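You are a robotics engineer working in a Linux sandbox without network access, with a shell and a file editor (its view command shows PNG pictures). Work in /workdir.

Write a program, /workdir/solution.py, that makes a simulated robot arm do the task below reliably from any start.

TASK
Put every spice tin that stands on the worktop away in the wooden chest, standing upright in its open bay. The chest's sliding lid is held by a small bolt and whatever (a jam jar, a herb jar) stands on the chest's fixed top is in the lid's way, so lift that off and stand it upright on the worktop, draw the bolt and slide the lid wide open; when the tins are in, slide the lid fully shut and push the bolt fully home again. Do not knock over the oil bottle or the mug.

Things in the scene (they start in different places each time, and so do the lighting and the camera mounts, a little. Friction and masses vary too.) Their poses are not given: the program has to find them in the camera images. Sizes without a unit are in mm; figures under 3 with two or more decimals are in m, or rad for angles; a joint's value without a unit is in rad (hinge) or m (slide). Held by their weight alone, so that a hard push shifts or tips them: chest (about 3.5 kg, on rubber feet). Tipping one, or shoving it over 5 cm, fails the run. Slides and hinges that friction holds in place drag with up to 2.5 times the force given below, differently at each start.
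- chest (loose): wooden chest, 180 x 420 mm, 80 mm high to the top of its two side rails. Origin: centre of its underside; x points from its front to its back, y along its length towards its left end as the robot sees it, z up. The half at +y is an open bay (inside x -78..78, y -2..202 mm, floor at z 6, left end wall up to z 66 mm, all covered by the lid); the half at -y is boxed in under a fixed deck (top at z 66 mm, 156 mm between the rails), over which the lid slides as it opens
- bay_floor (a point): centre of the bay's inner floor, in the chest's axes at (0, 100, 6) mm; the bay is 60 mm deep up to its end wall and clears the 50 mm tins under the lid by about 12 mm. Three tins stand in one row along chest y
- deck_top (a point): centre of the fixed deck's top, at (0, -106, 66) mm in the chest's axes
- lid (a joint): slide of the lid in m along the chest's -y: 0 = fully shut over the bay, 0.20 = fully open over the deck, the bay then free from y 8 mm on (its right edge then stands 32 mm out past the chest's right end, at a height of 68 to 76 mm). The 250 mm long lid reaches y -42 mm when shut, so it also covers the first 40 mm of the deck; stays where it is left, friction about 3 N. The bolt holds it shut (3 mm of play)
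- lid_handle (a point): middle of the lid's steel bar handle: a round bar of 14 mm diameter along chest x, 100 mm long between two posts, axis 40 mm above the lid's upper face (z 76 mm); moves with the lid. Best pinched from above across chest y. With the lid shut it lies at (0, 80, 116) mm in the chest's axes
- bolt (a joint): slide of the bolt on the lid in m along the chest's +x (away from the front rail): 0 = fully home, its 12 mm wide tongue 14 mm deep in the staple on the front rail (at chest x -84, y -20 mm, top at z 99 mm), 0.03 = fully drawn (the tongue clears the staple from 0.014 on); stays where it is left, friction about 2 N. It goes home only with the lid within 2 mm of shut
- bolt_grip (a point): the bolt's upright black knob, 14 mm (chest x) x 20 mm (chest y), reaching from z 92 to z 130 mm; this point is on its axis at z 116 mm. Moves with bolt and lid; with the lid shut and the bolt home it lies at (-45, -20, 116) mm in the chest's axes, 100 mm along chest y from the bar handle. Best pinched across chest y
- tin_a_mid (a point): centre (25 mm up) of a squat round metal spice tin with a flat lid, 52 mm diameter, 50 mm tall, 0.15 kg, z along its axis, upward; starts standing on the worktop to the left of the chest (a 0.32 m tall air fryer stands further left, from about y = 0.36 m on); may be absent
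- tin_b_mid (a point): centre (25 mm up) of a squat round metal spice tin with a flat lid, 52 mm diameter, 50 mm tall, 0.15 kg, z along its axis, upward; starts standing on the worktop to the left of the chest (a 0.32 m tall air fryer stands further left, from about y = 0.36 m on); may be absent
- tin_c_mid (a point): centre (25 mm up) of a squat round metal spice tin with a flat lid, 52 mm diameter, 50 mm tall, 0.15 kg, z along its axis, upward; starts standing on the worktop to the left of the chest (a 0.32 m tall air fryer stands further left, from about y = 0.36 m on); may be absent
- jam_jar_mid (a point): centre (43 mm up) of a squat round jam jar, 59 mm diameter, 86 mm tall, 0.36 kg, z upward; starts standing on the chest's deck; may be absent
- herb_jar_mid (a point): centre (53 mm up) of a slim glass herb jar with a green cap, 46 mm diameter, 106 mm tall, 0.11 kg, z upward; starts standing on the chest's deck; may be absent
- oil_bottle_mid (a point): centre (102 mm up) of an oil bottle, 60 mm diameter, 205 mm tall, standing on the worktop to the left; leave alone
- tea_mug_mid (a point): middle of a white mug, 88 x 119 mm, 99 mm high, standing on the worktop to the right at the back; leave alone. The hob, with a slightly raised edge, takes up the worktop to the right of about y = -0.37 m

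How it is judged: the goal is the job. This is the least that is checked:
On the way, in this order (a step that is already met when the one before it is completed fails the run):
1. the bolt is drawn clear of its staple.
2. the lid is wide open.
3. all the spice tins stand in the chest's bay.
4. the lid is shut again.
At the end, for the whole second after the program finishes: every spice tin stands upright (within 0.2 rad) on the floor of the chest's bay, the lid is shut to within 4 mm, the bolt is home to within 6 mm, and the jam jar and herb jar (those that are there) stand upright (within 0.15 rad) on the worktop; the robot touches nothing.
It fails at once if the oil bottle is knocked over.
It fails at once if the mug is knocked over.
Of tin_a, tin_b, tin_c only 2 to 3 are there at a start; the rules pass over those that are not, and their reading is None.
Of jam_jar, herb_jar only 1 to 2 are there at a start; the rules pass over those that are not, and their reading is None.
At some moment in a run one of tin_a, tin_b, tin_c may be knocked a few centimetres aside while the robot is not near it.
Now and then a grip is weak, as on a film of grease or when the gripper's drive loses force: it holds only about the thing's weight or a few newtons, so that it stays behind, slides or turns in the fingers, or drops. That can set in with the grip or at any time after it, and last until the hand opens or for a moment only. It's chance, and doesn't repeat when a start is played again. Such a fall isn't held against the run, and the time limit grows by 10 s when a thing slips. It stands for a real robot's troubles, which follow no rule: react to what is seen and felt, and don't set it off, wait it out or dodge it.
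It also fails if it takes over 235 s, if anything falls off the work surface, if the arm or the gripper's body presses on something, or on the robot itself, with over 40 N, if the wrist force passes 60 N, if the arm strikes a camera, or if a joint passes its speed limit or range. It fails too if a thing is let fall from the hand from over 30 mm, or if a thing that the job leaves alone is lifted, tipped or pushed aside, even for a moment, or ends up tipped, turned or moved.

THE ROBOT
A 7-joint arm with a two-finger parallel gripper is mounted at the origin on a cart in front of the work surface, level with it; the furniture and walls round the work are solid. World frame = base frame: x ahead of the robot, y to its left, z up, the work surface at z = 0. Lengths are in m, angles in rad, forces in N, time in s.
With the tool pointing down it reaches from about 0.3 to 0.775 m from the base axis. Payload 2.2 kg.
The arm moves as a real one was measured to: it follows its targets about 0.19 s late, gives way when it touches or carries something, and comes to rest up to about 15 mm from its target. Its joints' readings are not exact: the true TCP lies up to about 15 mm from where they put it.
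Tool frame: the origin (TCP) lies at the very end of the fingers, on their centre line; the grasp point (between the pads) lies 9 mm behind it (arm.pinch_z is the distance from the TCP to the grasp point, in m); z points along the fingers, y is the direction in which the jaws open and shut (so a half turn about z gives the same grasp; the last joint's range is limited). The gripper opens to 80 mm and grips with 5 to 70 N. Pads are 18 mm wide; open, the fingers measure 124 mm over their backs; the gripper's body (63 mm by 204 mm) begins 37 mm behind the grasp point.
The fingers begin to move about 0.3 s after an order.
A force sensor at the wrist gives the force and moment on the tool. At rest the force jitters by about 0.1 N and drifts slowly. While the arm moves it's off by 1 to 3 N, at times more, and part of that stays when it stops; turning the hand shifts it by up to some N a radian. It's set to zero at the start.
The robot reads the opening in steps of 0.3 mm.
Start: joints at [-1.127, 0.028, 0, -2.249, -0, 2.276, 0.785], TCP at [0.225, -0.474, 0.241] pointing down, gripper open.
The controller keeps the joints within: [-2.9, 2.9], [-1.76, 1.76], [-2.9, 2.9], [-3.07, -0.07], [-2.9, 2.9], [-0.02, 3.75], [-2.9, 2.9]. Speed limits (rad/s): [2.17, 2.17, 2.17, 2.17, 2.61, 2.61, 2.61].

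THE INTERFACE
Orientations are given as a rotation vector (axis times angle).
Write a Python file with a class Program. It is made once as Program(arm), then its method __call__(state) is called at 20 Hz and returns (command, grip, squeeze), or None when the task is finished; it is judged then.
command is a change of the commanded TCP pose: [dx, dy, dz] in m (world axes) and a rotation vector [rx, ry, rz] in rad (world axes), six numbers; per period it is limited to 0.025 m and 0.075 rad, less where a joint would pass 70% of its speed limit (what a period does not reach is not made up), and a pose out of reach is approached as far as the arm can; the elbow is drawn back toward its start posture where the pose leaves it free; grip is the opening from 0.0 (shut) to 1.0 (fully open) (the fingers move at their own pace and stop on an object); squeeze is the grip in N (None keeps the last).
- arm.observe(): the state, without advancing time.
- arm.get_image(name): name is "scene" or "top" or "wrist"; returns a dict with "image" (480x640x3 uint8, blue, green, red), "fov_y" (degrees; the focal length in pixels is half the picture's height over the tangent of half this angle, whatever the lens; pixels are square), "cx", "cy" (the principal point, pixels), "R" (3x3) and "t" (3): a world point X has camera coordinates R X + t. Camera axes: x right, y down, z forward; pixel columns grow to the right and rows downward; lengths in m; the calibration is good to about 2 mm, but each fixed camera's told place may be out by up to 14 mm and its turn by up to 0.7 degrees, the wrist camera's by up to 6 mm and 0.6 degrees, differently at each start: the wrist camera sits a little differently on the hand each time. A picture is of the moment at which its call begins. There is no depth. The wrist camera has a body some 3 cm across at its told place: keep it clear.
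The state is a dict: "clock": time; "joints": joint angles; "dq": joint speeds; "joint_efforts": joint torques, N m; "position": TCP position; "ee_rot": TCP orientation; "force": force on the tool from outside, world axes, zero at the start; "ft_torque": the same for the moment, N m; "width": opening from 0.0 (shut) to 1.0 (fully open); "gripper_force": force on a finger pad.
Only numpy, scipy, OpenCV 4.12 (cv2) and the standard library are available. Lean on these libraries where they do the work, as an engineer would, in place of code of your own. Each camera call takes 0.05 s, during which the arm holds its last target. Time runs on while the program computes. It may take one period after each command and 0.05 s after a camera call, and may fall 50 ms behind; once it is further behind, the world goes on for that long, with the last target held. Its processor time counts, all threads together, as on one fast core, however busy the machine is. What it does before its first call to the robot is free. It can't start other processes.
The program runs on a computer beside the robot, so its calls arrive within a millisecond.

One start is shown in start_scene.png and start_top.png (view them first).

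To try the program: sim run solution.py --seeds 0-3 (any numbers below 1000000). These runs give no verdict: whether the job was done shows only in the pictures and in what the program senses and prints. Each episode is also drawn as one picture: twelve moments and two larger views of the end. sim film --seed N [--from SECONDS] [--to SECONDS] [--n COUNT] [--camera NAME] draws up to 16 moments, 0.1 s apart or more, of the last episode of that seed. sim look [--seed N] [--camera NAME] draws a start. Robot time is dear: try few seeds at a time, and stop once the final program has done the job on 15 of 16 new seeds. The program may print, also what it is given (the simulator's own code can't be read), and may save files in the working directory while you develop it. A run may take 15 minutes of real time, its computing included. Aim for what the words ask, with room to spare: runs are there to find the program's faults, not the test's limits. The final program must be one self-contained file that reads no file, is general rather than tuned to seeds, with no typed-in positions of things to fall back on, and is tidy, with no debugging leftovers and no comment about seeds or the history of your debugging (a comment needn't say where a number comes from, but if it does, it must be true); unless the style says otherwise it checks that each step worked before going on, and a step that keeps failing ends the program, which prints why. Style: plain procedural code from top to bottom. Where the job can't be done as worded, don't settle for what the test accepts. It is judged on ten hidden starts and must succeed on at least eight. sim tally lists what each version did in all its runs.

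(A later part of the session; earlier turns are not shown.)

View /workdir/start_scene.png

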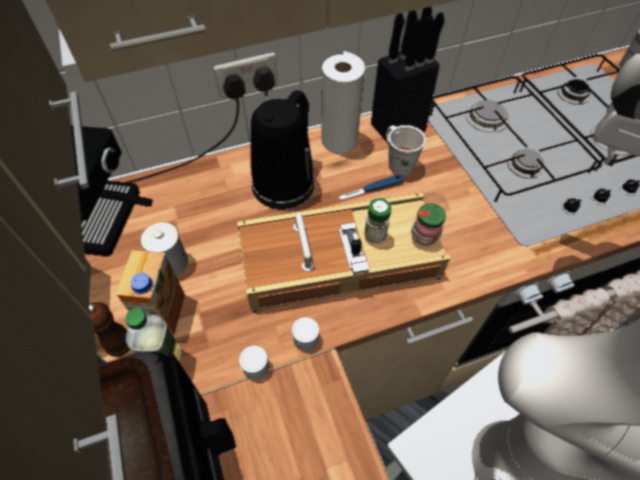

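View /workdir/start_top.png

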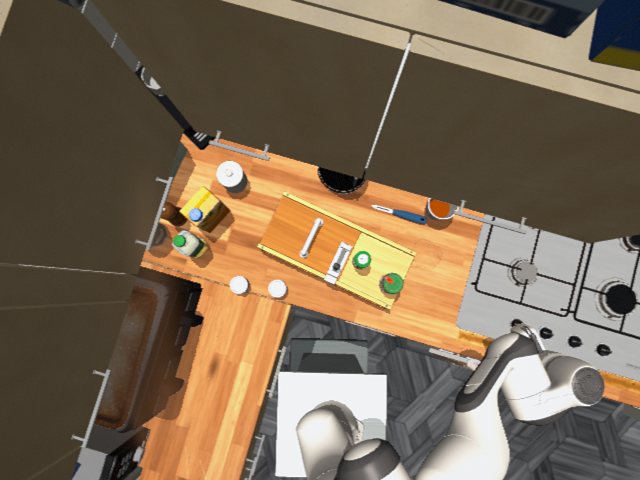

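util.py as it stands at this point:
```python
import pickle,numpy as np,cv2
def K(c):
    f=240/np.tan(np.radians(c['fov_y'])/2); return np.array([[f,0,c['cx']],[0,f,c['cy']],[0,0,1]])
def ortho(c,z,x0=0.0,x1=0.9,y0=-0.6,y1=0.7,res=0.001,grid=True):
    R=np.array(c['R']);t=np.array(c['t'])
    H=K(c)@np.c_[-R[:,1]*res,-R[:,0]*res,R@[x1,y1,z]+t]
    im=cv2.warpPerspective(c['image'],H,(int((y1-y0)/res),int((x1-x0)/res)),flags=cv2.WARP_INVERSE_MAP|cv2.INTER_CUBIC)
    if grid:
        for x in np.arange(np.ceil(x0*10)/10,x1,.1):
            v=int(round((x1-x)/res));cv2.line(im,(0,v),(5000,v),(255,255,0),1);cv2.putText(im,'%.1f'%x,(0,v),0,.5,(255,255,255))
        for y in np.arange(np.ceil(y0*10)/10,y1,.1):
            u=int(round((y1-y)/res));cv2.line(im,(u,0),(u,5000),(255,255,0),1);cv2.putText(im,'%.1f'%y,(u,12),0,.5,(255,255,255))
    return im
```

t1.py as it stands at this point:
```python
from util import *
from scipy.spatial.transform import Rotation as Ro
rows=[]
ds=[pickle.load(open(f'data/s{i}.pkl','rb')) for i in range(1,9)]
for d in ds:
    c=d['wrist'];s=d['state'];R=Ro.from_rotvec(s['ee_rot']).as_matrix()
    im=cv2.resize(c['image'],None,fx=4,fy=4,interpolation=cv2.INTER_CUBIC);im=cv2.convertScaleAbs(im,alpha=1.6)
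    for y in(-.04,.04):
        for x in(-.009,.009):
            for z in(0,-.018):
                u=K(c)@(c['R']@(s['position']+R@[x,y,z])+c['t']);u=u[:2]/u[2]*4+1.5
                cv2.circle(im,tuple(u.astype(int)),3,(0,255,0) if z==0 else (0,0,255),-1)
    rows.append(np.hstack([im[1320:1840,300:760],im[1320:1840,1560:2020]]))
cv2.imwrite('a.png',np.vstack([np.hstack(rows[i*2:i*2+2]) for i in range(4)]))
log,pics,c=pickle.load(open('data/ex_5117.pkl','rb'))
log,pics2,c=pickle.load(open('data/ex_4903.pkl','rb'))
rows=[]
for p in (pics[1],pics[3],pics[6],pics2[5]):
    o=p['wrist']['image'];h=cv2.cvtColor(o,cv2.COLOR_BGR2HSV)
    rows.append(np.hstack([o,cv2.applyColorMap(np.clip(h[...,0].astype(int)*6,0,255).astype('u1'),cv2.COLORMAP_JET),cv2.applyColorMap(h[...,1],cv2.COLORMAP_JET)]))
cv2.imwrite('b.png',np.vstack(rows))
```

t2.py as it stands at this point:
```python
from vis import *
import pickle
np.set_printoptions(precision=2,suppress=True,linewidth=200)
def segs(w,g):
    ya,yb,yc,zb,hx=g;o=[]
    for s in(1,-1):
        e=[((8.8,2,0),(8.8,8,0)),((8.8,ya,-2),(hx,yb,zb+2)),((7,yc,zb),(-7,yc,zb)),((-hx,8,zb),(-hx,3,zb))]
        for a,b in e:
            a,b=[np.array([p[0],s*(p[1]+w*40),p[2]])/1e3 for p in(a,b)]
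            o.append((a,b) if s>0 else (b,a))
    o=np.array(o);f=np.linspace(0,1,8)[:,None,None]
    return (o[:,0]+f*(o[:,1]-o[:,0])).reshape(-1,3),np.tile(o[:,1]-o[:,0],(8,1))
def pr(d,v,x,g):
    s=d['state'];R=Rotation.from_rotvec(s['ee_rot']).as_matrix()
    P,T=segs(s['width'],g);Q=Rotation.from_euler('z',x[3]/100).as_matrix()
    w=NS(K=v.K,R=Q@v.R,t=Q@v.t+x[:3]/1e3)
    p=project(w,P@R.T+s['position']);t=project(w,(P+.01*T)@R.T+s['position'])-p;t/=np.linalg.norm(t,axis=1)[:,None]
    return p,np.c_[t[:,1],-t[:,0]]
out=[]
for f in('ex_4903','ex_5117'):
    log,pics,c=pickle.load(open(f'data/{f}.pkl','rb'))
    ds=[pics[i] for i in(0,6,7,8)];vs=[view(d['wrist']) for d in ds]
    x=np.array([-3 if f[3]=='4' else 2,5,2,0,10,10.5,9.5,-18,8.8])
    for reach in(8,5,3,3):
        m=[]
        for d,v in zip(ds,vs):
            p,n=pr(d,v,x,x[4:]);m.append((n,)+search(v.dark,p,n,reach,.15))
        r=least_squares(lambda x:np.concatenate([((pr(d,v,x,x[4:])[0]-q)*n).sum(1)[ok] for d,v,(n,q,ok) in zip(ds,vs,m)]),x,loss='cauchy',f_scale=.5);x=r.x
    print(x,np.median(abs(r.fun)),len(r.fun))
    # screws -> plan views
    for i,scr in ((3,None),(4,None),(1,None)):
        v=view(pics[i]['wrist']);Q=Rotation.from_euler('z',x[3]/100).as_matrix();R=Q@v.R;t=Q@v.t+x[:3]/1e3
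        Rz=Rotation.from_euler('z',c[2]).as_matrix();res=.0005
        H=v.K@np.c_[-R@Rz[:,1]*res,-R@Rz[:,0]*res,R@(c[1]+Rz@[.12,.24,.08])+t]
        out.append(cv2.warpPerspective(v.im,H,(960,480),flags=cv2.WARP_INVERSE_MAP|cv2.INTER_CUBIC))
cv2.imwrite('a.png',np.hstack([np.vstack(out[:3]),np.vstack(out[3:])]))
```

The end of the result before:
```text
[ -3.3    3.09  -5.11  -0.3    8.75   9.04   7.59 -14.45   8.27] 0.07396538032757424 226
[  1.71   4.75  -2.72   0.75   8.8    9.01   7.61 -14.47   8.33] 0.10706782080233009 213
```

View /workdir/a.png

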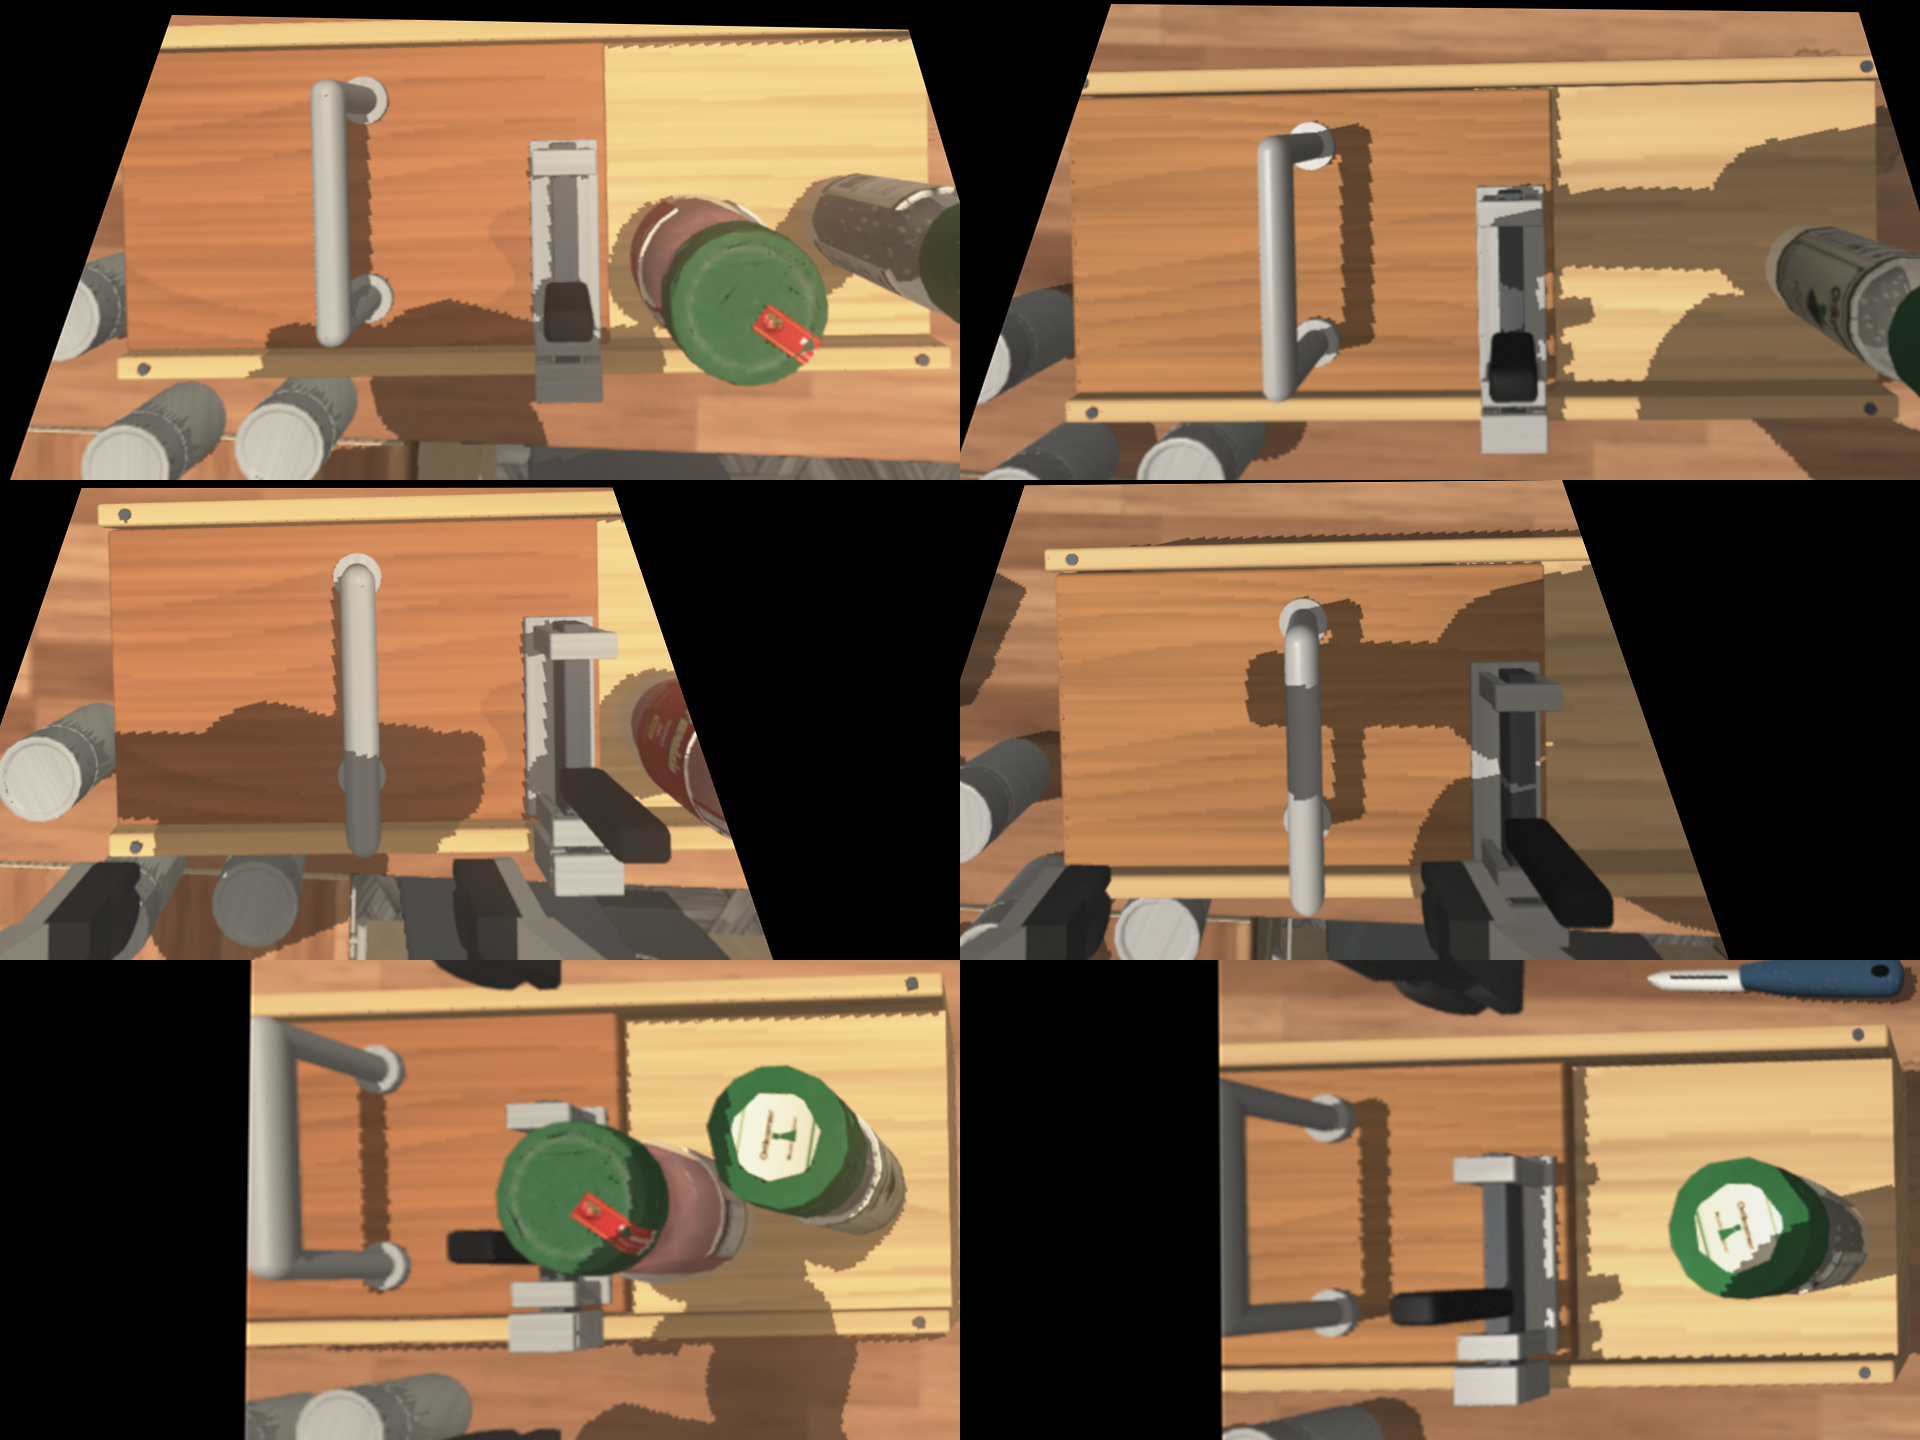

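```bash
cd /workdir; cat > p1.py <<'E'
"""Put the spice tins away in the chest with the sliding lid.

The top camera finds things roughly.  Before each grasp the wrist camera, calibrated on the
finger pads, measures the thing afresh by fitting its outline, which cancels the arm's own errors.
Every motion is a generator that yields one command per period; do_job() lists the steps.
Units are m, rad, N and s unless a name ends in _MM.
"""
from collections import deque, namedtuple
from types import SimpleNamespace

import cv2
import numpy as np
from scipy.optimize import least_squares
from scipy.spatial.transform import Rotation

cv2.setNumThreads(1)

# ---------------------------------------------------------------- sizes

# The camera fits the "mark": the top cylinder of a thing, which stands out in the map `cue`.
Kind = namedtuple("Kind", "name radius height grip_depth cue mark_radius mark_height")
TIN = Kind("tin", 0.026, 0.050, 0.017, "grey", 0.0257, 0.050)
JAM = Kind("jam jar", 0.0295, 0.086, 0.030, "green", 0.0275, 0.012)
HERB = Kind("herb jar", 0.023, 0.106, 0.030, "green", 0.0225, 0.020)

CHEST_HALF = np.array([0.090, 0.210])
RAIL_Z, DECK_Z, LID_Z, FLOOR_Z = 0.080, 0.066, 0.076, 0.006
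LID_TRAVEL, LID_OVERHANG, BOLT_TRAVEL = 0.200, 0.032, 0.030
HANDLE = np.array([0.0, 0.080, 0.116])
KNOB = np.array([-0.045, -0.020, 0.116])
# A chest pose is a vector: x, y, z, then these.
YAW, PITCH, ROLL, LID, BOLT = 3, 4, 5, 6, 7

# Edges of the dark pad on the finger at +y, from the middle of its tip: start, end, outward.
PAD_EDGES_MM = np.array([[(8.8, 2, 0), (8.8, 8, 0), (0, 0, 1)],
                         [(8.8, 8.8, -2), (8.3, 9, -12.5), (0, 1, 0)],
                         [(7, 7.6, -14.5), (-7, 7.6, -14.5), (0, 1, 0)],
                         [(-8.3, 7, -14.5), (-8.3, 2, -14.5), (-1, 0, 0)]])
OPENING = 0.080
PERIOD = 0.05
UP = np.array([0.0, 0.0, 1.0])


class Failure(Exception):
    """A step that cannot be done; ends the program."""


# ---------------------------------------------------------------- geometry

def unit(v):
    return v / (np.linalg.norm(v, axis=-1, keepdims=True) + 1e-12)


def turn(yaw):
    return Rotation.from_rotvec(yaw * UP).as_matrix()


def at_height(point, z):
    return np.array([point[0], point[1], z])


def chest_axes(chest):
    return Rotation.from_euler("ZYX", chest[YAW:ROLL + 1]).as_matrix()


def from_chest(chest, points):
    """The pose holds the middle of the rails' top, so that a tilt leaves that level in place."""
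    return (np.asarray(points) - RAIL_Z * UP) @ chest_axes(chest).T + chest[:3]


def to_chest(chest, points):
    return (np.asarray(points) - chest[:3]) @ chest_axes(chest) + RAIL_Z * UP


# ---------------------------------------------------------------- pictures

def make_view(shot):
    """A camera model, and colour maps that shadows hardly affect, in which an edge steps by 1."""
    focal = 240 / np.tan(np.radians(shot["fov_y"]) / 2)
    b, g, r = cv2.split(cv2.GaussianBlur(shot["image"].astype(np.float32), (3, 3), 0))
    value = np.maximum(np.maximum(r, g), b) + 5
    saturation = (value - 5 - np.minimum(np.minimum(r, g), b)) / value
    yellowness = np.clip((g - b) / np.maximum(r - b, 0.25 * value), 0, 0.9)
    cues = {"dark": -1.3 * np.log(value),
            "grey": np.clip((0.45 - saturation) / 0.35, 0, 1),
            "green": np.clip((g - np.maximum(r, b)) / value * 5, 0, 1),
            "pale": yellowness * 4,
            "orange": yellowness * -4}
    return SimpleNamespace(K=np.array([[focal, 0, shot["cx"]], [0, focal, shot["cy"]], [0, 0, 1]]),
                           R=np.array(shot["R"]), t=np.array(shot["t"]), cues=cues,
                           value=value, saturation=saturation,
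                           wood=((saturation > 0.27) & (r >= g) & (g > b)).astype(np.float32))


def remounted(view, mount):
    """The view with its camera shifted by mount[:3] and rolled by mount[3]."""
    roll = turn(mount[3])
    return SimpleNamespace(**{**vars(view), "R": roll @ view.R, "t": roll @ view.t + mount[:3]})


def eye_of(view):
    return -view.R.T @ view.t


def project(view, points):
    rays = (points @ view.R.T + view.t) @ view.K.T
    return rays[..., :2] / np.maximum(rays[..., 2:], 1e-3)


def sample(picture, pixels):
    return cv2.remap(picture, pixels.astype(np.float32), None, cv2.INTER_LINEAR,
                     borderMode=cv2.BORDER_REPLICATE)


def level_grid(xs, ys, z):
    return np.stack(np.meshgrid(xs, ys, [z], indexing="ij"), axis=-1)[:, :, 0]


# ---------------------------------------------------------------- outlines
# An outline is a list of (cue, edges).  Edges are rows of: point, tangent, outward direction,
# and whether the point lies on the silhouette.

def line_edges(start, end, outward, seen, count):
    rows = np.empty((count, 10))
    rows[:, :3] = start + ((np.arange(count) + 1) / (count + 1))[:, None] * (end - start)
    rows[:, 3:6], rows[:, 6:9], rows[:, 9] = end - start, outward, seen
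    return rows


def box_edges(eye, limits_mm, shift=0.0):
    corners = np.reshape(limits_mm, (3, 2)).T / 1000 + shift
    facing = [eye < corners[0], eye > corners[1]]
    rows = []
    for along, a, b in ((0, 1, 2), (1, 0, 2), (2, 0, 1)):
        count = int(np.sqrt(limits_mm[2 * along + 1] - limits_mm[2 * along]) * 1.3)
        for i, j in ((0, 0), (0, 1), (1, 0), (1, 1)) if count > 3 else ():
            ends, outward = corners.copy(), np.zeros(3)
            ends[:, a], ends[:, b] = corners[i, a], corners[j, b]
            outward[a], outward[b] = 2 * i - 1, 2 * j - 1
            rows.append(line_edges(*ends, outward, facing[i][a] != facing[j][b], count))
    return np.vstack(rows)


def cylinder_edges(eye, start, end, radius, rim_count, side_count):
    axis = unit(end - start)
    across = (eye - start) - axis * (axis @ (eye - start))
    u = unit(across)
    v = np.cross(axis, u)
    graze = min(radius / np.linalg.norm(across), 1.0)
    rows = []
    for side in (-1, 1):
        out = graze * u + side * np.sqrt(1 - graze ** 2) * v
        rows.append(line_edges(start + radius * out, end + radius * out, out, graze < 0.9,
                               side_count))
    angle = np.linspace(0, 2 * np.pi, rim_count, endpoint=False)[:, None]
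    radial, tangent = np.cos(angle) * u + np.sin(angle) * v, np.cos(angle) * v - np.sin(angle) * u
    for centre, out in ((start, -axis), (end, axis)):
        seen = (np.cos(angle) > graze) != (out @ (eye - centre) > 0)
        rows.append(np.hstack([centre + radius * radial, tangent, radial + out, seen]))
    return np.vstack(rows)


def placed(edges, axes, origin):
    return np.hstack([edges[:, :3] @ axes.T + origin, edges[:, 3:6] @ axes.T,
                      edges[:, 6:9] @ axes.T, edges[:, 9:]])


def chest_parts(view, chest):
    """The outlines of the chest's body, of its lid and of the bolt's knob."""
    eye = to_chest(chest, eye_of(view))
    lid = np.array([0, -chest[LID], 0])
    half_bar = np.array([0.040, 0, 0])
    screws = np.array([(x, y, RAIL_Z) for x in (-0.084, 0.084) for y in (-0.197, 0.197)])
    body = [("pale", box_edges(eye, (78, 90, -210, 210, 74, 80))),
            ("pale", box_edges(eye, (-90, -78, -210, 210, 74, 80))),
            ("grey", box_edges(eye, (-91, -77, -35, -5, 80, 99)))]
    body += [("grey", cylinder_edges(eye, s, s + 0.0005 * UP, 0.003, 8, 0)) for s in screws]
    cover = [("orange", box_edges(eye, (-77, 77, -42, 208, 68, 76), lid)),
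             ("grey", box_edges(eye, (-60, 26, -36.5, -3.5, 76, 78), lid)),
             ("grey", cylinder_edges(eye, HANDLE + lid - half_bar, HANDLE + lid + half_bar,
                                     0.007, 0, 14))]
    knob = [("dark", box_edges(eye, (-52, -38, -30, -10, 92, 130), lid + [chest[BOLT], 0, 0]))]
    axes, origin = chest_axes(chest), from_chest(chest, np.zeros(3))
    return [[(cue, placed(edges, axes, origin)) for cue, edges in part]
            for part in (body, cover, knob)]


# ---------------------------------------------------------------- fitting outlines to a picture

def edges_in_view(view, edges):
    """Pixels, outward normals in the picture, and which of the points can be seen."""
    pixels = project(view, edges[:, :3])
    tangent = unit(project(view, edges[:, :3] + 1e-3 * unit(edges[:, 3:6])) - pixels)
    outward = project(view, edges[:, :3] + 1e-3 * edges[:, 6:9]) - pixels
    normals = unit(outward - tangent * np.sum(outward * tangent, axis=1, keepdims=True))
    return pixels, normals, (edges[:, 9] > 0) & np.all((pixels > 3) & (pixels < (636, 476)), axis=1)


def best_shift(view, outline, shifts, gap=4):
    """Index of the shift at which the outline has most contrast across it."""
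    score = np.zeros(len(shifts))
    for cue, edges in outline:
        edges = edges[edges[:, 9] > 0]
        normals = edges_in_view(view, edges)[1]
        pixels = project(view, edges[:, :3] + shifts[:, None])
        step = (sample(view.cues[cue], pixels - gap * normals)
                - sample(view.cues[cue], pixels + gap * normals))
        score += np.clip(step, -0.3, 1).sum(axis=1)
    return score.argmax()


def shift_grid(reach, step, heights):
    span = np.arange(-reach, reach + step / 2, step)
    return np.vstack([level_grid(span, span, z).reshape(-1, 3) for z in heights])


def edge_offsets(picture, pixels, normals, reach):
    """How far along each normal the picture falls most steeply, and whether that is an edge."""
    steps = np.arange(-reach - 1, reach + 2)[:, None]
    profile = sample(picture, pixels[:, None] + steps * normals[:, None])
    fall = profile[:, :-2] - profile[:, 2:]
    peak = np.clip(fall.argmax(axis=1), 1, 2 * reach - 1)
    a, b, c = (fall[np.arange(len(fall)), peak + k] for k in (-1, 0, 1))
    return peak - reach + np.clip((a - c) / np.minimum(2 * (a - 2 * b + c), -1e-6), -1, 1), b > 0.2


def fit_outline(view, outline_at, guess, spread, reaches=(9, 5, 3)):
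    """Refine the parameters of outline_at(); also gives the share of the outline that matches."""
    def pixels_at(params):
        return project(view, np.vstack([edges[:, :3] for _, edges in outline_at(params)]))

    spread, eye = np.array(spread), np.eye(len(spread))
    start = pixels_at(guess)
    flow = np.stack([(pixels_at(guess + 0.01 * spread * e) - start) / 0.01 for e in eye], axis=-1)
    change = np.zeros(len(spread))
    for reach in reaches:
        rows, offsets, visible = [], [], 0
        for cue, edges in outline_at(guess + spread * change):
            pixels, normals, seen = edges_in_view(view, edges)
            offset, found = edge_offsets(view.cues[cue], pixels, normals, reach)
            rows.append(normals)
            offsets.append(np.where(seen & found, offset, np.nan))
            visible += seen.sum()
        offsets = np.concatenate(offsets)
        used = np.isfinite(offsets)
        slope = np.vstack([np.einsum("ni,nik->nk", np.vstack(rows), flow)[used], eye])
        wanted = np.r_[offsets[used] + slope[:used.sum()] @ change, np.zeros(len(spread))]
        fit = least_squares(lambda x: slope @ x - wanted, change, lambda x: slope.copy(),
                            loss="cauchy", f_scale=reach / 3, max_nfev=25)
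        change = fit.x
    return guess + spread * change, np.sum(abs(fit.fun[:used.sum()]) < 2) / max(visible, 20)


def fit_mount(view, state):
    """The error of the wrist camera's told pose, from where the finger pads appear."""
    hand = Rotation.from_rotvec(state["ee_rot"]).as_matrix()
    tip = np.array([0, state["width"] * OPENING / 2, 0])
    pads = np.vstack([line_edges((a / 1000 + tip) * side, (b / 1000 + tip) * side, out * side, 1, 8)
                      for a, b, out in PAD_EDGES_MM for side in ((1, 1, 1), (1, -1, 1))])
    pads = placed(placed(pads, hand, state["position"]), view.R, view.t)

    def outline_at(mount):
        return [("dark", placed(placed(pads, turn(mount[3]), mount[:3]), view.R.T, eye_of(view)))]

    shifts = shift_grid(0.009, 0.00075, np.arange(-0.008, 0.009, 0.002))
    shift = shifts[best_shift(view, outline_at(np.zeros(4)), shifts @ view.R, gap=2.5)]
    return fit_outline(view, outline_at, np.r_[shift, 0], [0.005, 0.005, 0.005, 0.01], (4, 3))


def fit_chest(view, guess, reach):
    """The chest's pose, lid and bolt, looked for within `reach` of the guess."""
    chest, axes = guess.copy(), chest_axes(guess)

    def outline_at(pose):
        return sum(chest_parts(view, pose), [])

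    def slide(index, outline, direction, travel, step):
        moves = np.arange(0, travel + step / 2, step) - chest[index]
        chest[index] += moves[best_shift(view, outline, moves[:, None] * direction, gap=3)]

    shifts = shift_grid(reach, 0.003, np.linspace(-0.4, 0.4, 5) * reach)
    chest[:3] += shifts[best_shift(view, outline_at(chest), shifts)]
    slide(LID, chest_parts(view, chest)[1], -axes[:, 1], LID_TRAVEL, 0.002)
    spread = [0.005, 0.005, 0.005, 0.02, 0.01, 0.01, 0.005, 0.005]
    chest = fit_outline(view, outline_at, chest, spread, (12, 7))[0]
    slide(BOLT, chest_parts(view, chest)[2], axes[:, 0], BOLT_TRAVEL, 0.001)
    return fit_outline(view, outline_at, chest, spread, (5, 3))


def fit_standing(view, kind, top, reach):
    """The middle of the top of an upright tin or jar, looked for within `reach` of `top`."""
    def outline_at(p):
        return [(kind.cue, cylinder_edges(eye_of(view), p - kind.mark_height * UP, p,
                                          kind.mark_radius, 48, int(kind.mark_height * 120)))]

    shifts = shift_grid(reach, 0.002, (-0.008, 0, 0.008))
    shifts = shifts[np.hypot(shifts[:, 0], shifts[:, 1]) <= reach]
    top = top + shifts[best_shift(view, outline_at(top), shifts)]
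    return fit_outline(view, outline_at, top, [0.01, 0.01, 0.005])


# ---------------------------------------------------------------- finding things from above

CELL = 0.002
REACH_X, REACH_Y = np.arange(0.15, 0.78, CELL), np.arange(-0.5, 0.5, CELL)


def ring_mean(plan, inner, outer):
    span = np.arange(-int(outer / CELL), int(outer / CELL) + 1) * CELL
    distance = np.hypot(*np.meshgrid(span, span))
    kernel = ((distance >= inner) & (distance <= outer)).astype(np.float32)
    return cv2.filter2D(plan.astype(np.float32), -1, kernel / kernel.sum())


def peaks(score, grid, least, apart):
    score, found = score.copy(), []
    while score.max() > least:
        found.append(grid[np.unravel_index(score.argmax(), score.shape)])
        score[np.linalg.norm(grid - found[-1], axis=-1) < apart] = -np.inf
    return found


def find_chest(view):
    """Match a sketch of the shut chest's colour saturation to the picture."""
    cell_mm = 4
    sketch = np.full((52, 112), 0.6, np.float32)
    for x0, x1, y0, y1, saturation in ((-90, 90, -210, 210, 0.4), (-78, 78, -42, 208, 0.75),
                                       (-58, 58, 72, 88, 0.1), (-90, 28, -36, -4, 0.1)):
        sketch[26 + round(x0 / cell_mm):26 + round(x1 / cell_mm),
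               56 + round(y0 / cell_mm):56 + round(y1 / cell_mm)] = saturation
    grid = level_grid(REACH_X[::2], REACH_Y[::2], RAIL_Z)
    middle = grid.mean(axis=(0, 1))
    best, pose = 0.5, None
    for yaw in np.arange(-0.8, 0.8, 0.02):
        turned = (grid - middle) @ turn(yaw).T + middle
        plan = sample(view.saturation, project(view, turned))
        _, score, _, (j, i) = cv2.minMaxLoc(cv2.matchTemplate(plan, sketch, cv2.TM_CCOEFF_NORMED))
        if score > best:
            centre = turned[i:i + 52, j:j + 112].mean(axis=(0, 1))
            best, pose = score, np.r_[centre, yaw, 0, 0, 0, 0]
    if pose is None:
        raise Failure("the chest is not to be seen")
    return pose


def find_tins(view):
    """Tops of the tins: grey discs with wood around them."""
    grid = level_grid(REACH_X, REACH_Y, TIN.height)
    pixels = project(view, grid)
    disc = ring_mean(sample(view.saturation, pixels) < 0.25, 0, 0.021)
    around = ring_mean(sample(view.wood, pixels), 0.029, 0.037)
    return peaks(np.where(disc > 0.9, disc + around, 0), grid, 1.55, 0.042)


def find_caps(view, z):
    """Where the green caps are, if they are at height z, and whether each has a white label."""
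    grid = level_grid(REACH_X, REACH_Y, z)
    pixels = project(view, grid)
    green = (sample(view.cues["green"], pixels) > 0.5).astype(np.uint8)
    white = ring_mean(sample(view.saturation, pixels) < 0.25, 0, 0.010)
    caps = []
    for contour in cv2.findContours(green, cv2.RETR_EXTERNAL, cv2.CHAIN_APPROX_NONE)[0]:
        (j, i), radius = cv2.minEnclosingCircle(contour)
        if 0.010 < radius * CELL < 0.045:
            caps.append((grid[round(i), round(j)], white[round(i), round(j)] > 0.4))
    return caps
E
cat > t3.py <<'E'
from p1 import *
import pickle,time
np.set_printoptions(precision=1,suppress=True,linewidth=200)
def draw(im,v,ol):
    for cue,e in ol:
        p,n,s=edges_in_view(v,e)
        for q in p[s]: cv2.circle(im,tuple(np.round(q*16).astype(int)),16,(255,0,0) if cue!='dark' else (0,255,255),-1,16,4)
if __name__=='__main__':
  for i in range(1,9):
    d=pickle.load(open(f'data/s{i}.pkl','rb'));t=time.time()
    m,q=fit_mount(make_view(d['wrist']),d['state']);t1=time.time();v=make_view(d['top'])
    print(m*1e3,round(q,2),round(t1-t,2),find_chest(v)[:4]*1e3,np.array(find_tins(v))[:,:2].ravel()*1e3,[(c[:2]*1e3,bool(w)) for c,w in find_caps(v,.16)],round(time.time()-t1,2))
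  out=[]
  for f in('ex_4903','ex_5117'):
    log,pics,c=pickle.load(open(f'data/{f}.pkl','rb'))
    for p in pics: m,q=fit_mount(make_view(p['wrist']),p['state']);print(m*1e3,q)
    m,q=fit_mount(make_view(pics[0]['wrist']),pics[0]['state'])
    tv=make_view(pics[0]['top']);ch0=find_chest(tv)
    for i in range(1,7):
        v=remounted(make_view(pics[i]['wrist']),m);t=time.time();ch,q=fit_chest(v,ch0,.036);print(i,ch*1e3,round(q,2),round(time.time()-t,2))
        im=pics[i]['wrist']['image'].copy();draw(im,v,sum(chest_parts(v,ch),[]));out.append(im)
        sh=ch[:3]-ch0[:3]
        if i<4:
            for c,w in find_caps(tv,.16):
                if c[1]>.2:continue
                k=HERB if w else JAM;p,q=fit_standing(v,k,at_height(c,.066+k.height)+sh,.03);print('   ',k.name,to_chest(ch,p)*1e3,q)
        if i==6:
            for c in find_tins(tv):
                p,q=fit_standing(v,TIN,c+sh,.03);print('   tin',p*1e3,to_chest(ch,p)*1e3,q)
  cv2.imwrite('a.png',np.vstack([np.hstack(out[i*3:i*3+3]) for i in range(4)]))
E
OMP_NUM_THREADS=1 python3 t3.py
```

View /workdir/a.png

```text
[-3.3  3.1 -5.  -2.7] 1.0 0.04 [ 493.1   20.7   80.  -200. ] [382. 194. 390. 282. 482. 300. 706.  40. 692. -12.] [(array([506., 438.]), False), (array([490., 396.]), False), (array([ 444., -136.]), True), (array([446., -52.]), False)] 0.21
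[ 1.8  4.7 -2.7  7.7] 1.0 0.03 [ 515.2  -29.8   80.  -220. ] [412. 170. 416. 272. 506. 274. 718. -38. 738.  28.] [(array([516., 380.]), False), (array([510., 428.]), False), (array([ 458., -198.]), True)] 0.22
[ 0.9  0.9 -7.3 -3.2] 1.0 0.03 [ 491.3  -35.6   80.  -300. ] [386. 162. 494. 264. 494. -60. 718.  10. 704. -48. 442. -46.] [(array([506., 368.]), False), (array([492., 414.]), False), (array([ 462., -108.]), False), (array([ 450., -208.]), True)] 0.22
[ 0.7 -1.7 -0.6 -4.8] 1.0 0.03 [ 493.9  -25.3   80.  -340. ] [386. 178. 486. 276. 392. 270. 494. -48. 690. -28. 706.  26. 500. 404. 690. 294.] [(array([504., 416.]), False), (array([456., -94.]), True)] 0.22
[ 2.5 -3.8 -3.4  7.3] 1.0 0.03 [ 506.3  -14.6   80.  -380. ] [392. 264. 392. 186. 506. 270. 504. -38. 706. -44. 726.  26. 700. 292.] [(array([516., 412.]), False), (array([504., 372.]), True), (array([464., -88.]), True), (array([ 436., -170.]), False)] 0.23
[ 2.5  1.9 -8.9 -4.3] 1.0 0.03 [ 502.8  -24.2   80.  -340. ] [404. 174. 400. 260. 370. 498. 504. -50. 258. 498. 490. 400. 698. 290.] [(array([494., 414.]), False), (array([450., -90.]), True), (array([ 414., -180.]), False)] 0.22
[-1.1  1.  -6.  -3.5] 1.0 0.03 [ 508.6    1.7   80.  -380. ] [394. 184. 494. 272. 408. 274. 710. -34. 726.  26. 506. -20. 462.  -4.] [(array([508., 368.]), False), (array([506., 418.]), False), (array([474., -64.]), False), (array([ 438., -162.]), True)] 0.23
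[-1.1  2.4 -5.5  8. ] 1.0 0.03 [ 511.3  -13.3   80.  -400. ] [396. 264. 500. 274. 512. -36. 714. -54. 730.  18. 450. -10. 702. 288.] [(array([518., 416.]), False), (array([496., 368.]), True), (array([464., -82.]), False), (array([ 428., -164.]), True)] 0.25
[-3.3  3.1 -5.  -2.7] 1.0
[-3.4  3.  -5.  -4.1] 1.0
[-3.3  3.1 -5.  -3.3] 1.0
[-3.3  3.1 -5.  -3.6] 1.0
[-3.3  3.1 -5.  -1.8] 0.9375
[-3.3  3.1 -5.  -3.2] 1.0
[-3.3  3.1 -5.  -3.5] 0.875
[-3.3  3.1 -5.  -2.3] 0.90625
[-3.1  3.3 -4.7  2.6] 0.78125
1 [ 504.3   -4.5   76.6 -204.1  -10.9  -14.1   -0.4    0.5] 0.6 0.12
    herb jar [ -15.4 -166.6  171.5] 0.9038461538461539
    jam jar [-29.3 -81.  150.3] 0.96
2 [ 507.2   -3.6   77.7 -202.5  -20.7  -10.1   -0.3   -0.1] 0.66 0.11
    herb jar [  -9.6 -167.8  160.7] 0.7333333333333333
    jam jar [-28.1 -80.2 148.4] 0.78
3 [ 509.3   -5.9   81.9 -205.3    6.8  -10.2    0.3   -3.5] 0.72 0.11
    herb jar [ -26.2 -189.   162.9] 0.3
    jam jar [-37.9 -87.4 140.1] 0.6
4 [ 511.4   -3.5   81.7 -205.2   10.6  -12.1    0.4   -0.4] 0.59 0.11
5 [ 511.2   -3.    80.6 -202.2  -19.3  -13.9    0.1    2. ] 0.84 0.11
6 [ 524.7   11.6   61.7 -197.6 -222.8    0.6    0.3    0. ] 0.71 0.11
   tin [399.9 173.8  48.9] [-153.3  134.5  101.4] 1.0
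   tin [406.6 266.   46.2] [-165.2  226.2  101.3] 1.0
   tin [503.2 286.4  46.7] [-76.5 265.2  81.7] 1.0
   tin [707.7  31.   23.7] [162.8  54.8   4.1] 0.0
   tin [693.7 -19.   23.7] [159.   3.   5.] 0.0
[ 1.8  4.7 -2.7  7.6] 1.0
[ 1.7  4.7 -2.7  7.2] 1.0
[ 1.7  4.7 -2.7  7.3] 1.0
[ 1.7  4.7 -2.7  6.9] 1.0
[ 1.7  4.8 -2.7  7.6] 1.0
[ 1.7  4.7 -2.7  6.7] 0.875
[ 1.8  4.8 -2.7  7.8] 0.859375
[ 1.7  4.7 -2.8  7.4] 0.734375
[ 1.7  4.8 -2.6  8.7] 0.734375
1 [ 503.3  -41.6   75.4 -205.6   -4.   -16.5   -0.7    0.1] 0.74 0.11
    herb jar [ -18.2 -176.8  174.3] 1.0
2 [ 506.   -41.6   77.8 -204.6  -12.8  -16.3   -0.2    0.8] 0.72 0.11
    herb jar [ -17.4 -175.   170.9] 1.0
3 [ 506.8  -43.7   80.  -204.7  -22.3  -21.4   -0.2   -2.8] 0.75 0.11
    herb jar [ -17.8 -176.2  167.9] 1.0
4 [ 509.7  -42.3   81.3 -201.1  -12.4  -20.2   -0.7    2.1] 0.57 0.11
5 [ 511.2  -40.9   81.5 -201.6  -16.5  -18.8   -0.1    1.4] 0.67 0.11
6 [ 512.6  -38.    83.4 -200.1    1.7   15.1   57.5   18. ] 0.75 0.11
   tin [408.4 161.8  50. ] [-141.8  174.6   43.7] 1.0
   tin [411.5 266.   46.9] [-159.4  277.3   39. ] 1.0
   tin [503.3 270.9  47.6] [-70.5 300.4  39.6] 1.0
   tin [685.5 -46.2  45.4] [171.1  25.8  41.9] 0.0
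   tin [705.5  19.8  45.4] [177.6  94.4  40.9] 0.0
```

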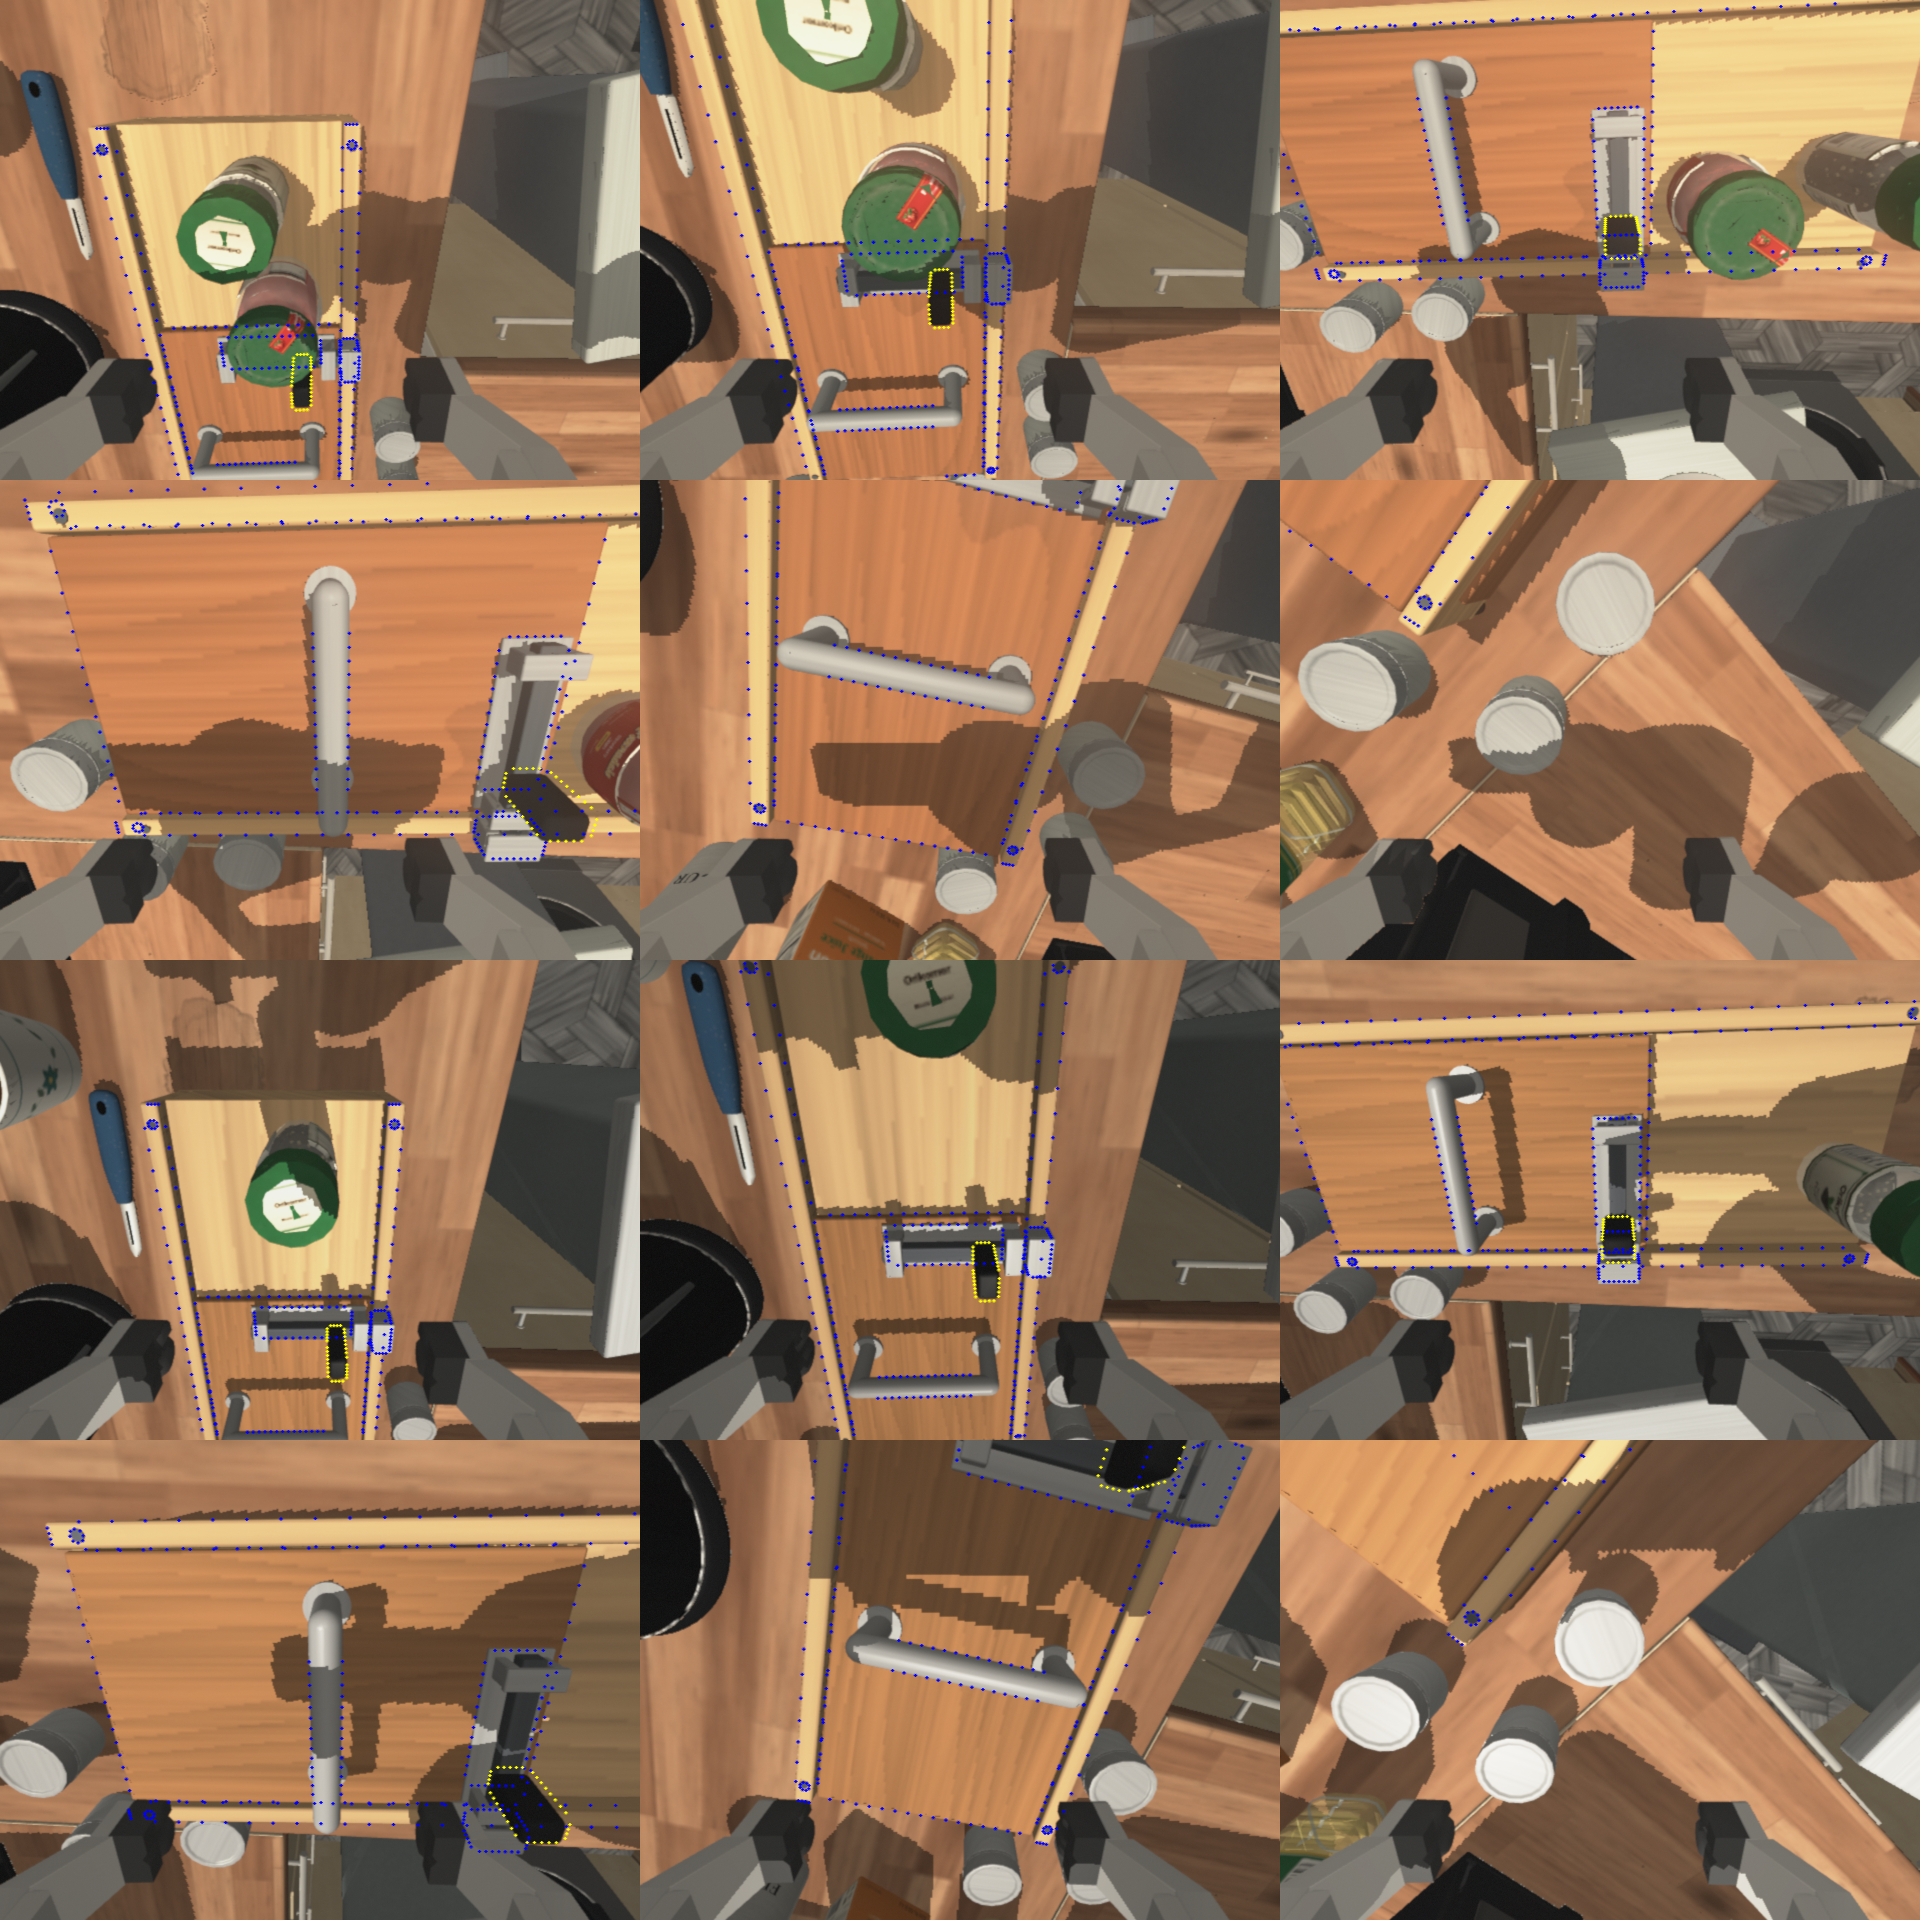

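```bash
cd /workdir; python3 - <<'E'
s=open('p1.py').read()
a=s.index("        slope = np.vstack([np.einsum");b=s.index("def fit_mount")
s=s[:a]+'''        slope = np.einsum("ni,nik->nk", np.vstack(rows), flow)[used]
        wanted, scale = offsets[used] + slope @ change, reach / 3

        def residuals(x):
            miss = (slope @ x - wanted) / scale
            return np.r_[scale * np.sign(miss) * np.sqrt(np.log1p(miss ** 2)), x]

        change = least_squares(residuals, change, method="lm", xtol=1e-4, ftol=1e-4).x
    return guess + spread * change, np.sum(abs(slope @ change - wanted) < 2) / max(visible, 20)


'''+s[b:]
s=s.replace('''    spread, eye = np.array(spread), np.eye(len(spread))
    start = pixels_at(guess)
    flow = np.stack([(pixels_at(guess + 0.01 * spread * e) - start) / 0.01 for e in eye], axis=-1)
''','''    spread, start = np.array(spread), pixels_at(guess)
    flow = np.stack([(pixels_at(guess + step / 100) - start) * 100 for step in np.diag(spread)], -1)
''')
open('p1.py','w').write(s)
E
cat > t4.py <<'E'
import pickle
exec(open('p1.py').read().replace("wanted) < 2)","wanted) < 0.5)"))
np.set_printoptions(precision=2,suppress=True,linewidth=200)
from util import K
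def und(c,k):return {**c,'image':cv2.undistort(c['image'],K(c),np.array([k,0,0,0]))}
D=[pickle.load(open(f'data/{f}.pkl','rb'))[1] for f in('ex_4903','ex_5117')]
for k in(-.09,-.06,-.045,-.03,-.015,0,.015,.03,.06):
    qs=[];zs=[]
    for pics in D:
        m,q=fit_mount(make_view(und(pics[0]['wrist'],k)),pics[0]['state']);ch0=find_chest(make_view(pics[0]['top']))
        for i in range(1,6):
            ch,q=fit_chest(remounted(make_view(und(pics[i]['wrist'],k)),m),ch0,.036);qs.append(q);zs.append(ch[2]*1e3)
    print(k,np.mean(qs).round(3),np.array(qs),np.array(zs).round(0))
# straightness of long edges
for pics,i,a,b,cue in((D[1],1,(536,5),(470,295),'grey'),(D[1],3,(10,66),(600,44),'pale'),(D[0],5,(106,5),(111,335),'pale'),(D[0],0,(534,5),(350,225),'grey'),(D[1],3,(310,346),(630,355),'grey')):
    v=make_view(pics[i]['wrist']);a=np.array(a,float);b=np.array(b,float);f=np.linspace(0,1,100);p=a+f[:,None]*(b-a);t=unit(b-a)
    for sg in(1,-1):
        n=np.tile([t[1]*sg,-t[0]*sg],(100,1));o,ok=edge_offsets(v.cues[cue],p,n,7)
        if ok.sum()>60:c=np.polyfit(f[ok]*2-1,o[ok],2);print(a,n[0],c,np.std(o[ok]-np.polyval(c,f[ok]*2-1)))
E
OMP_NUM_THREADS=1 python3 t4.py
```

```text
-0.09 0.271 [0.26 0.36 0.29 0.17 0.32 0.24 0.35 0.28 0.18 0.25] [82. 80. 85. 85. 83. 79. 78. 79. 79. 82.]
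-0.06 0.294 [0.25 0.38 0.31 0.23 0.38 0.25 0.4  0.29 0.16 0.29] [79. 79. 84. 84. 82. 78. 79. 80. 83. 82.]
-0.045 0.319 [0.26 0.38 0.34 0.23 0.42 0.27 0.4  0.26 0.22 0.41] [78. 79. 83. 84. 82. 78. 79. 80. 82. 80.]
-0.03 0.339 [0.26 0.35 0.36 0.24 0.5  0.3  0.39 0.34 0.26 0.4 ] [78. 79. 83. 83. 81. 77. 79. 80. 82. 80.]
-0.015 0.357 [0.27 0.37 0.42 0.28 0.53 0.32 0.42 0.37 0.22 0.37] [77. 78. 82. 82. 81. 76. 78. 80. 82. 81.]
0 0.371 [0.34 0.38 0.42 0.28 0.57 0.32 0.39 0.4  0.27 0.34] [77. 78. 82. 82. 81. 75. 78. 80. 81. 82.]
0.015 0.361 [0.32 0.35 0.45 0.28 0.54 0.3  0.38 0.35 0.28 0.36] [76. 77. 81. 81. 80. 75. 77. 80. 82. 82.]
0.03 0.335 [0.32 0.28 0.42 0.27 0.52 0.32 0.31 0.32 0.25 0.34] [75. 77. 81. 81. 80. 74. 77. 81. 81. 82.]
0.06 0.298 [0.29 0.31 0.37 0.21 0.44 0.31 0.28 0.28 0.23 0.26] [74. 78. 81. 80. 80. 73. 78. 81. 79. 81.]
[536.   5.] [-0.98 -0.22] [ 0.41  1.87 -0.44] 0.10625127389801604
[10. 66.] [-0.04 -1.  ] [ 0.06 -0.51  2.15] 0.10548771745818308
[106.   5.] [-1.    0.02] [0.06 0.08 0.4 ] 0.12829943014276324
[534.   5.] [-0.77 -0.64] [-0.21  5.83  3.85] 0.16077236173850307
[310. 346.] [ 0.03 -1.  ] [ 0.48 -1.16  0.34] 0.21314184364584307
```

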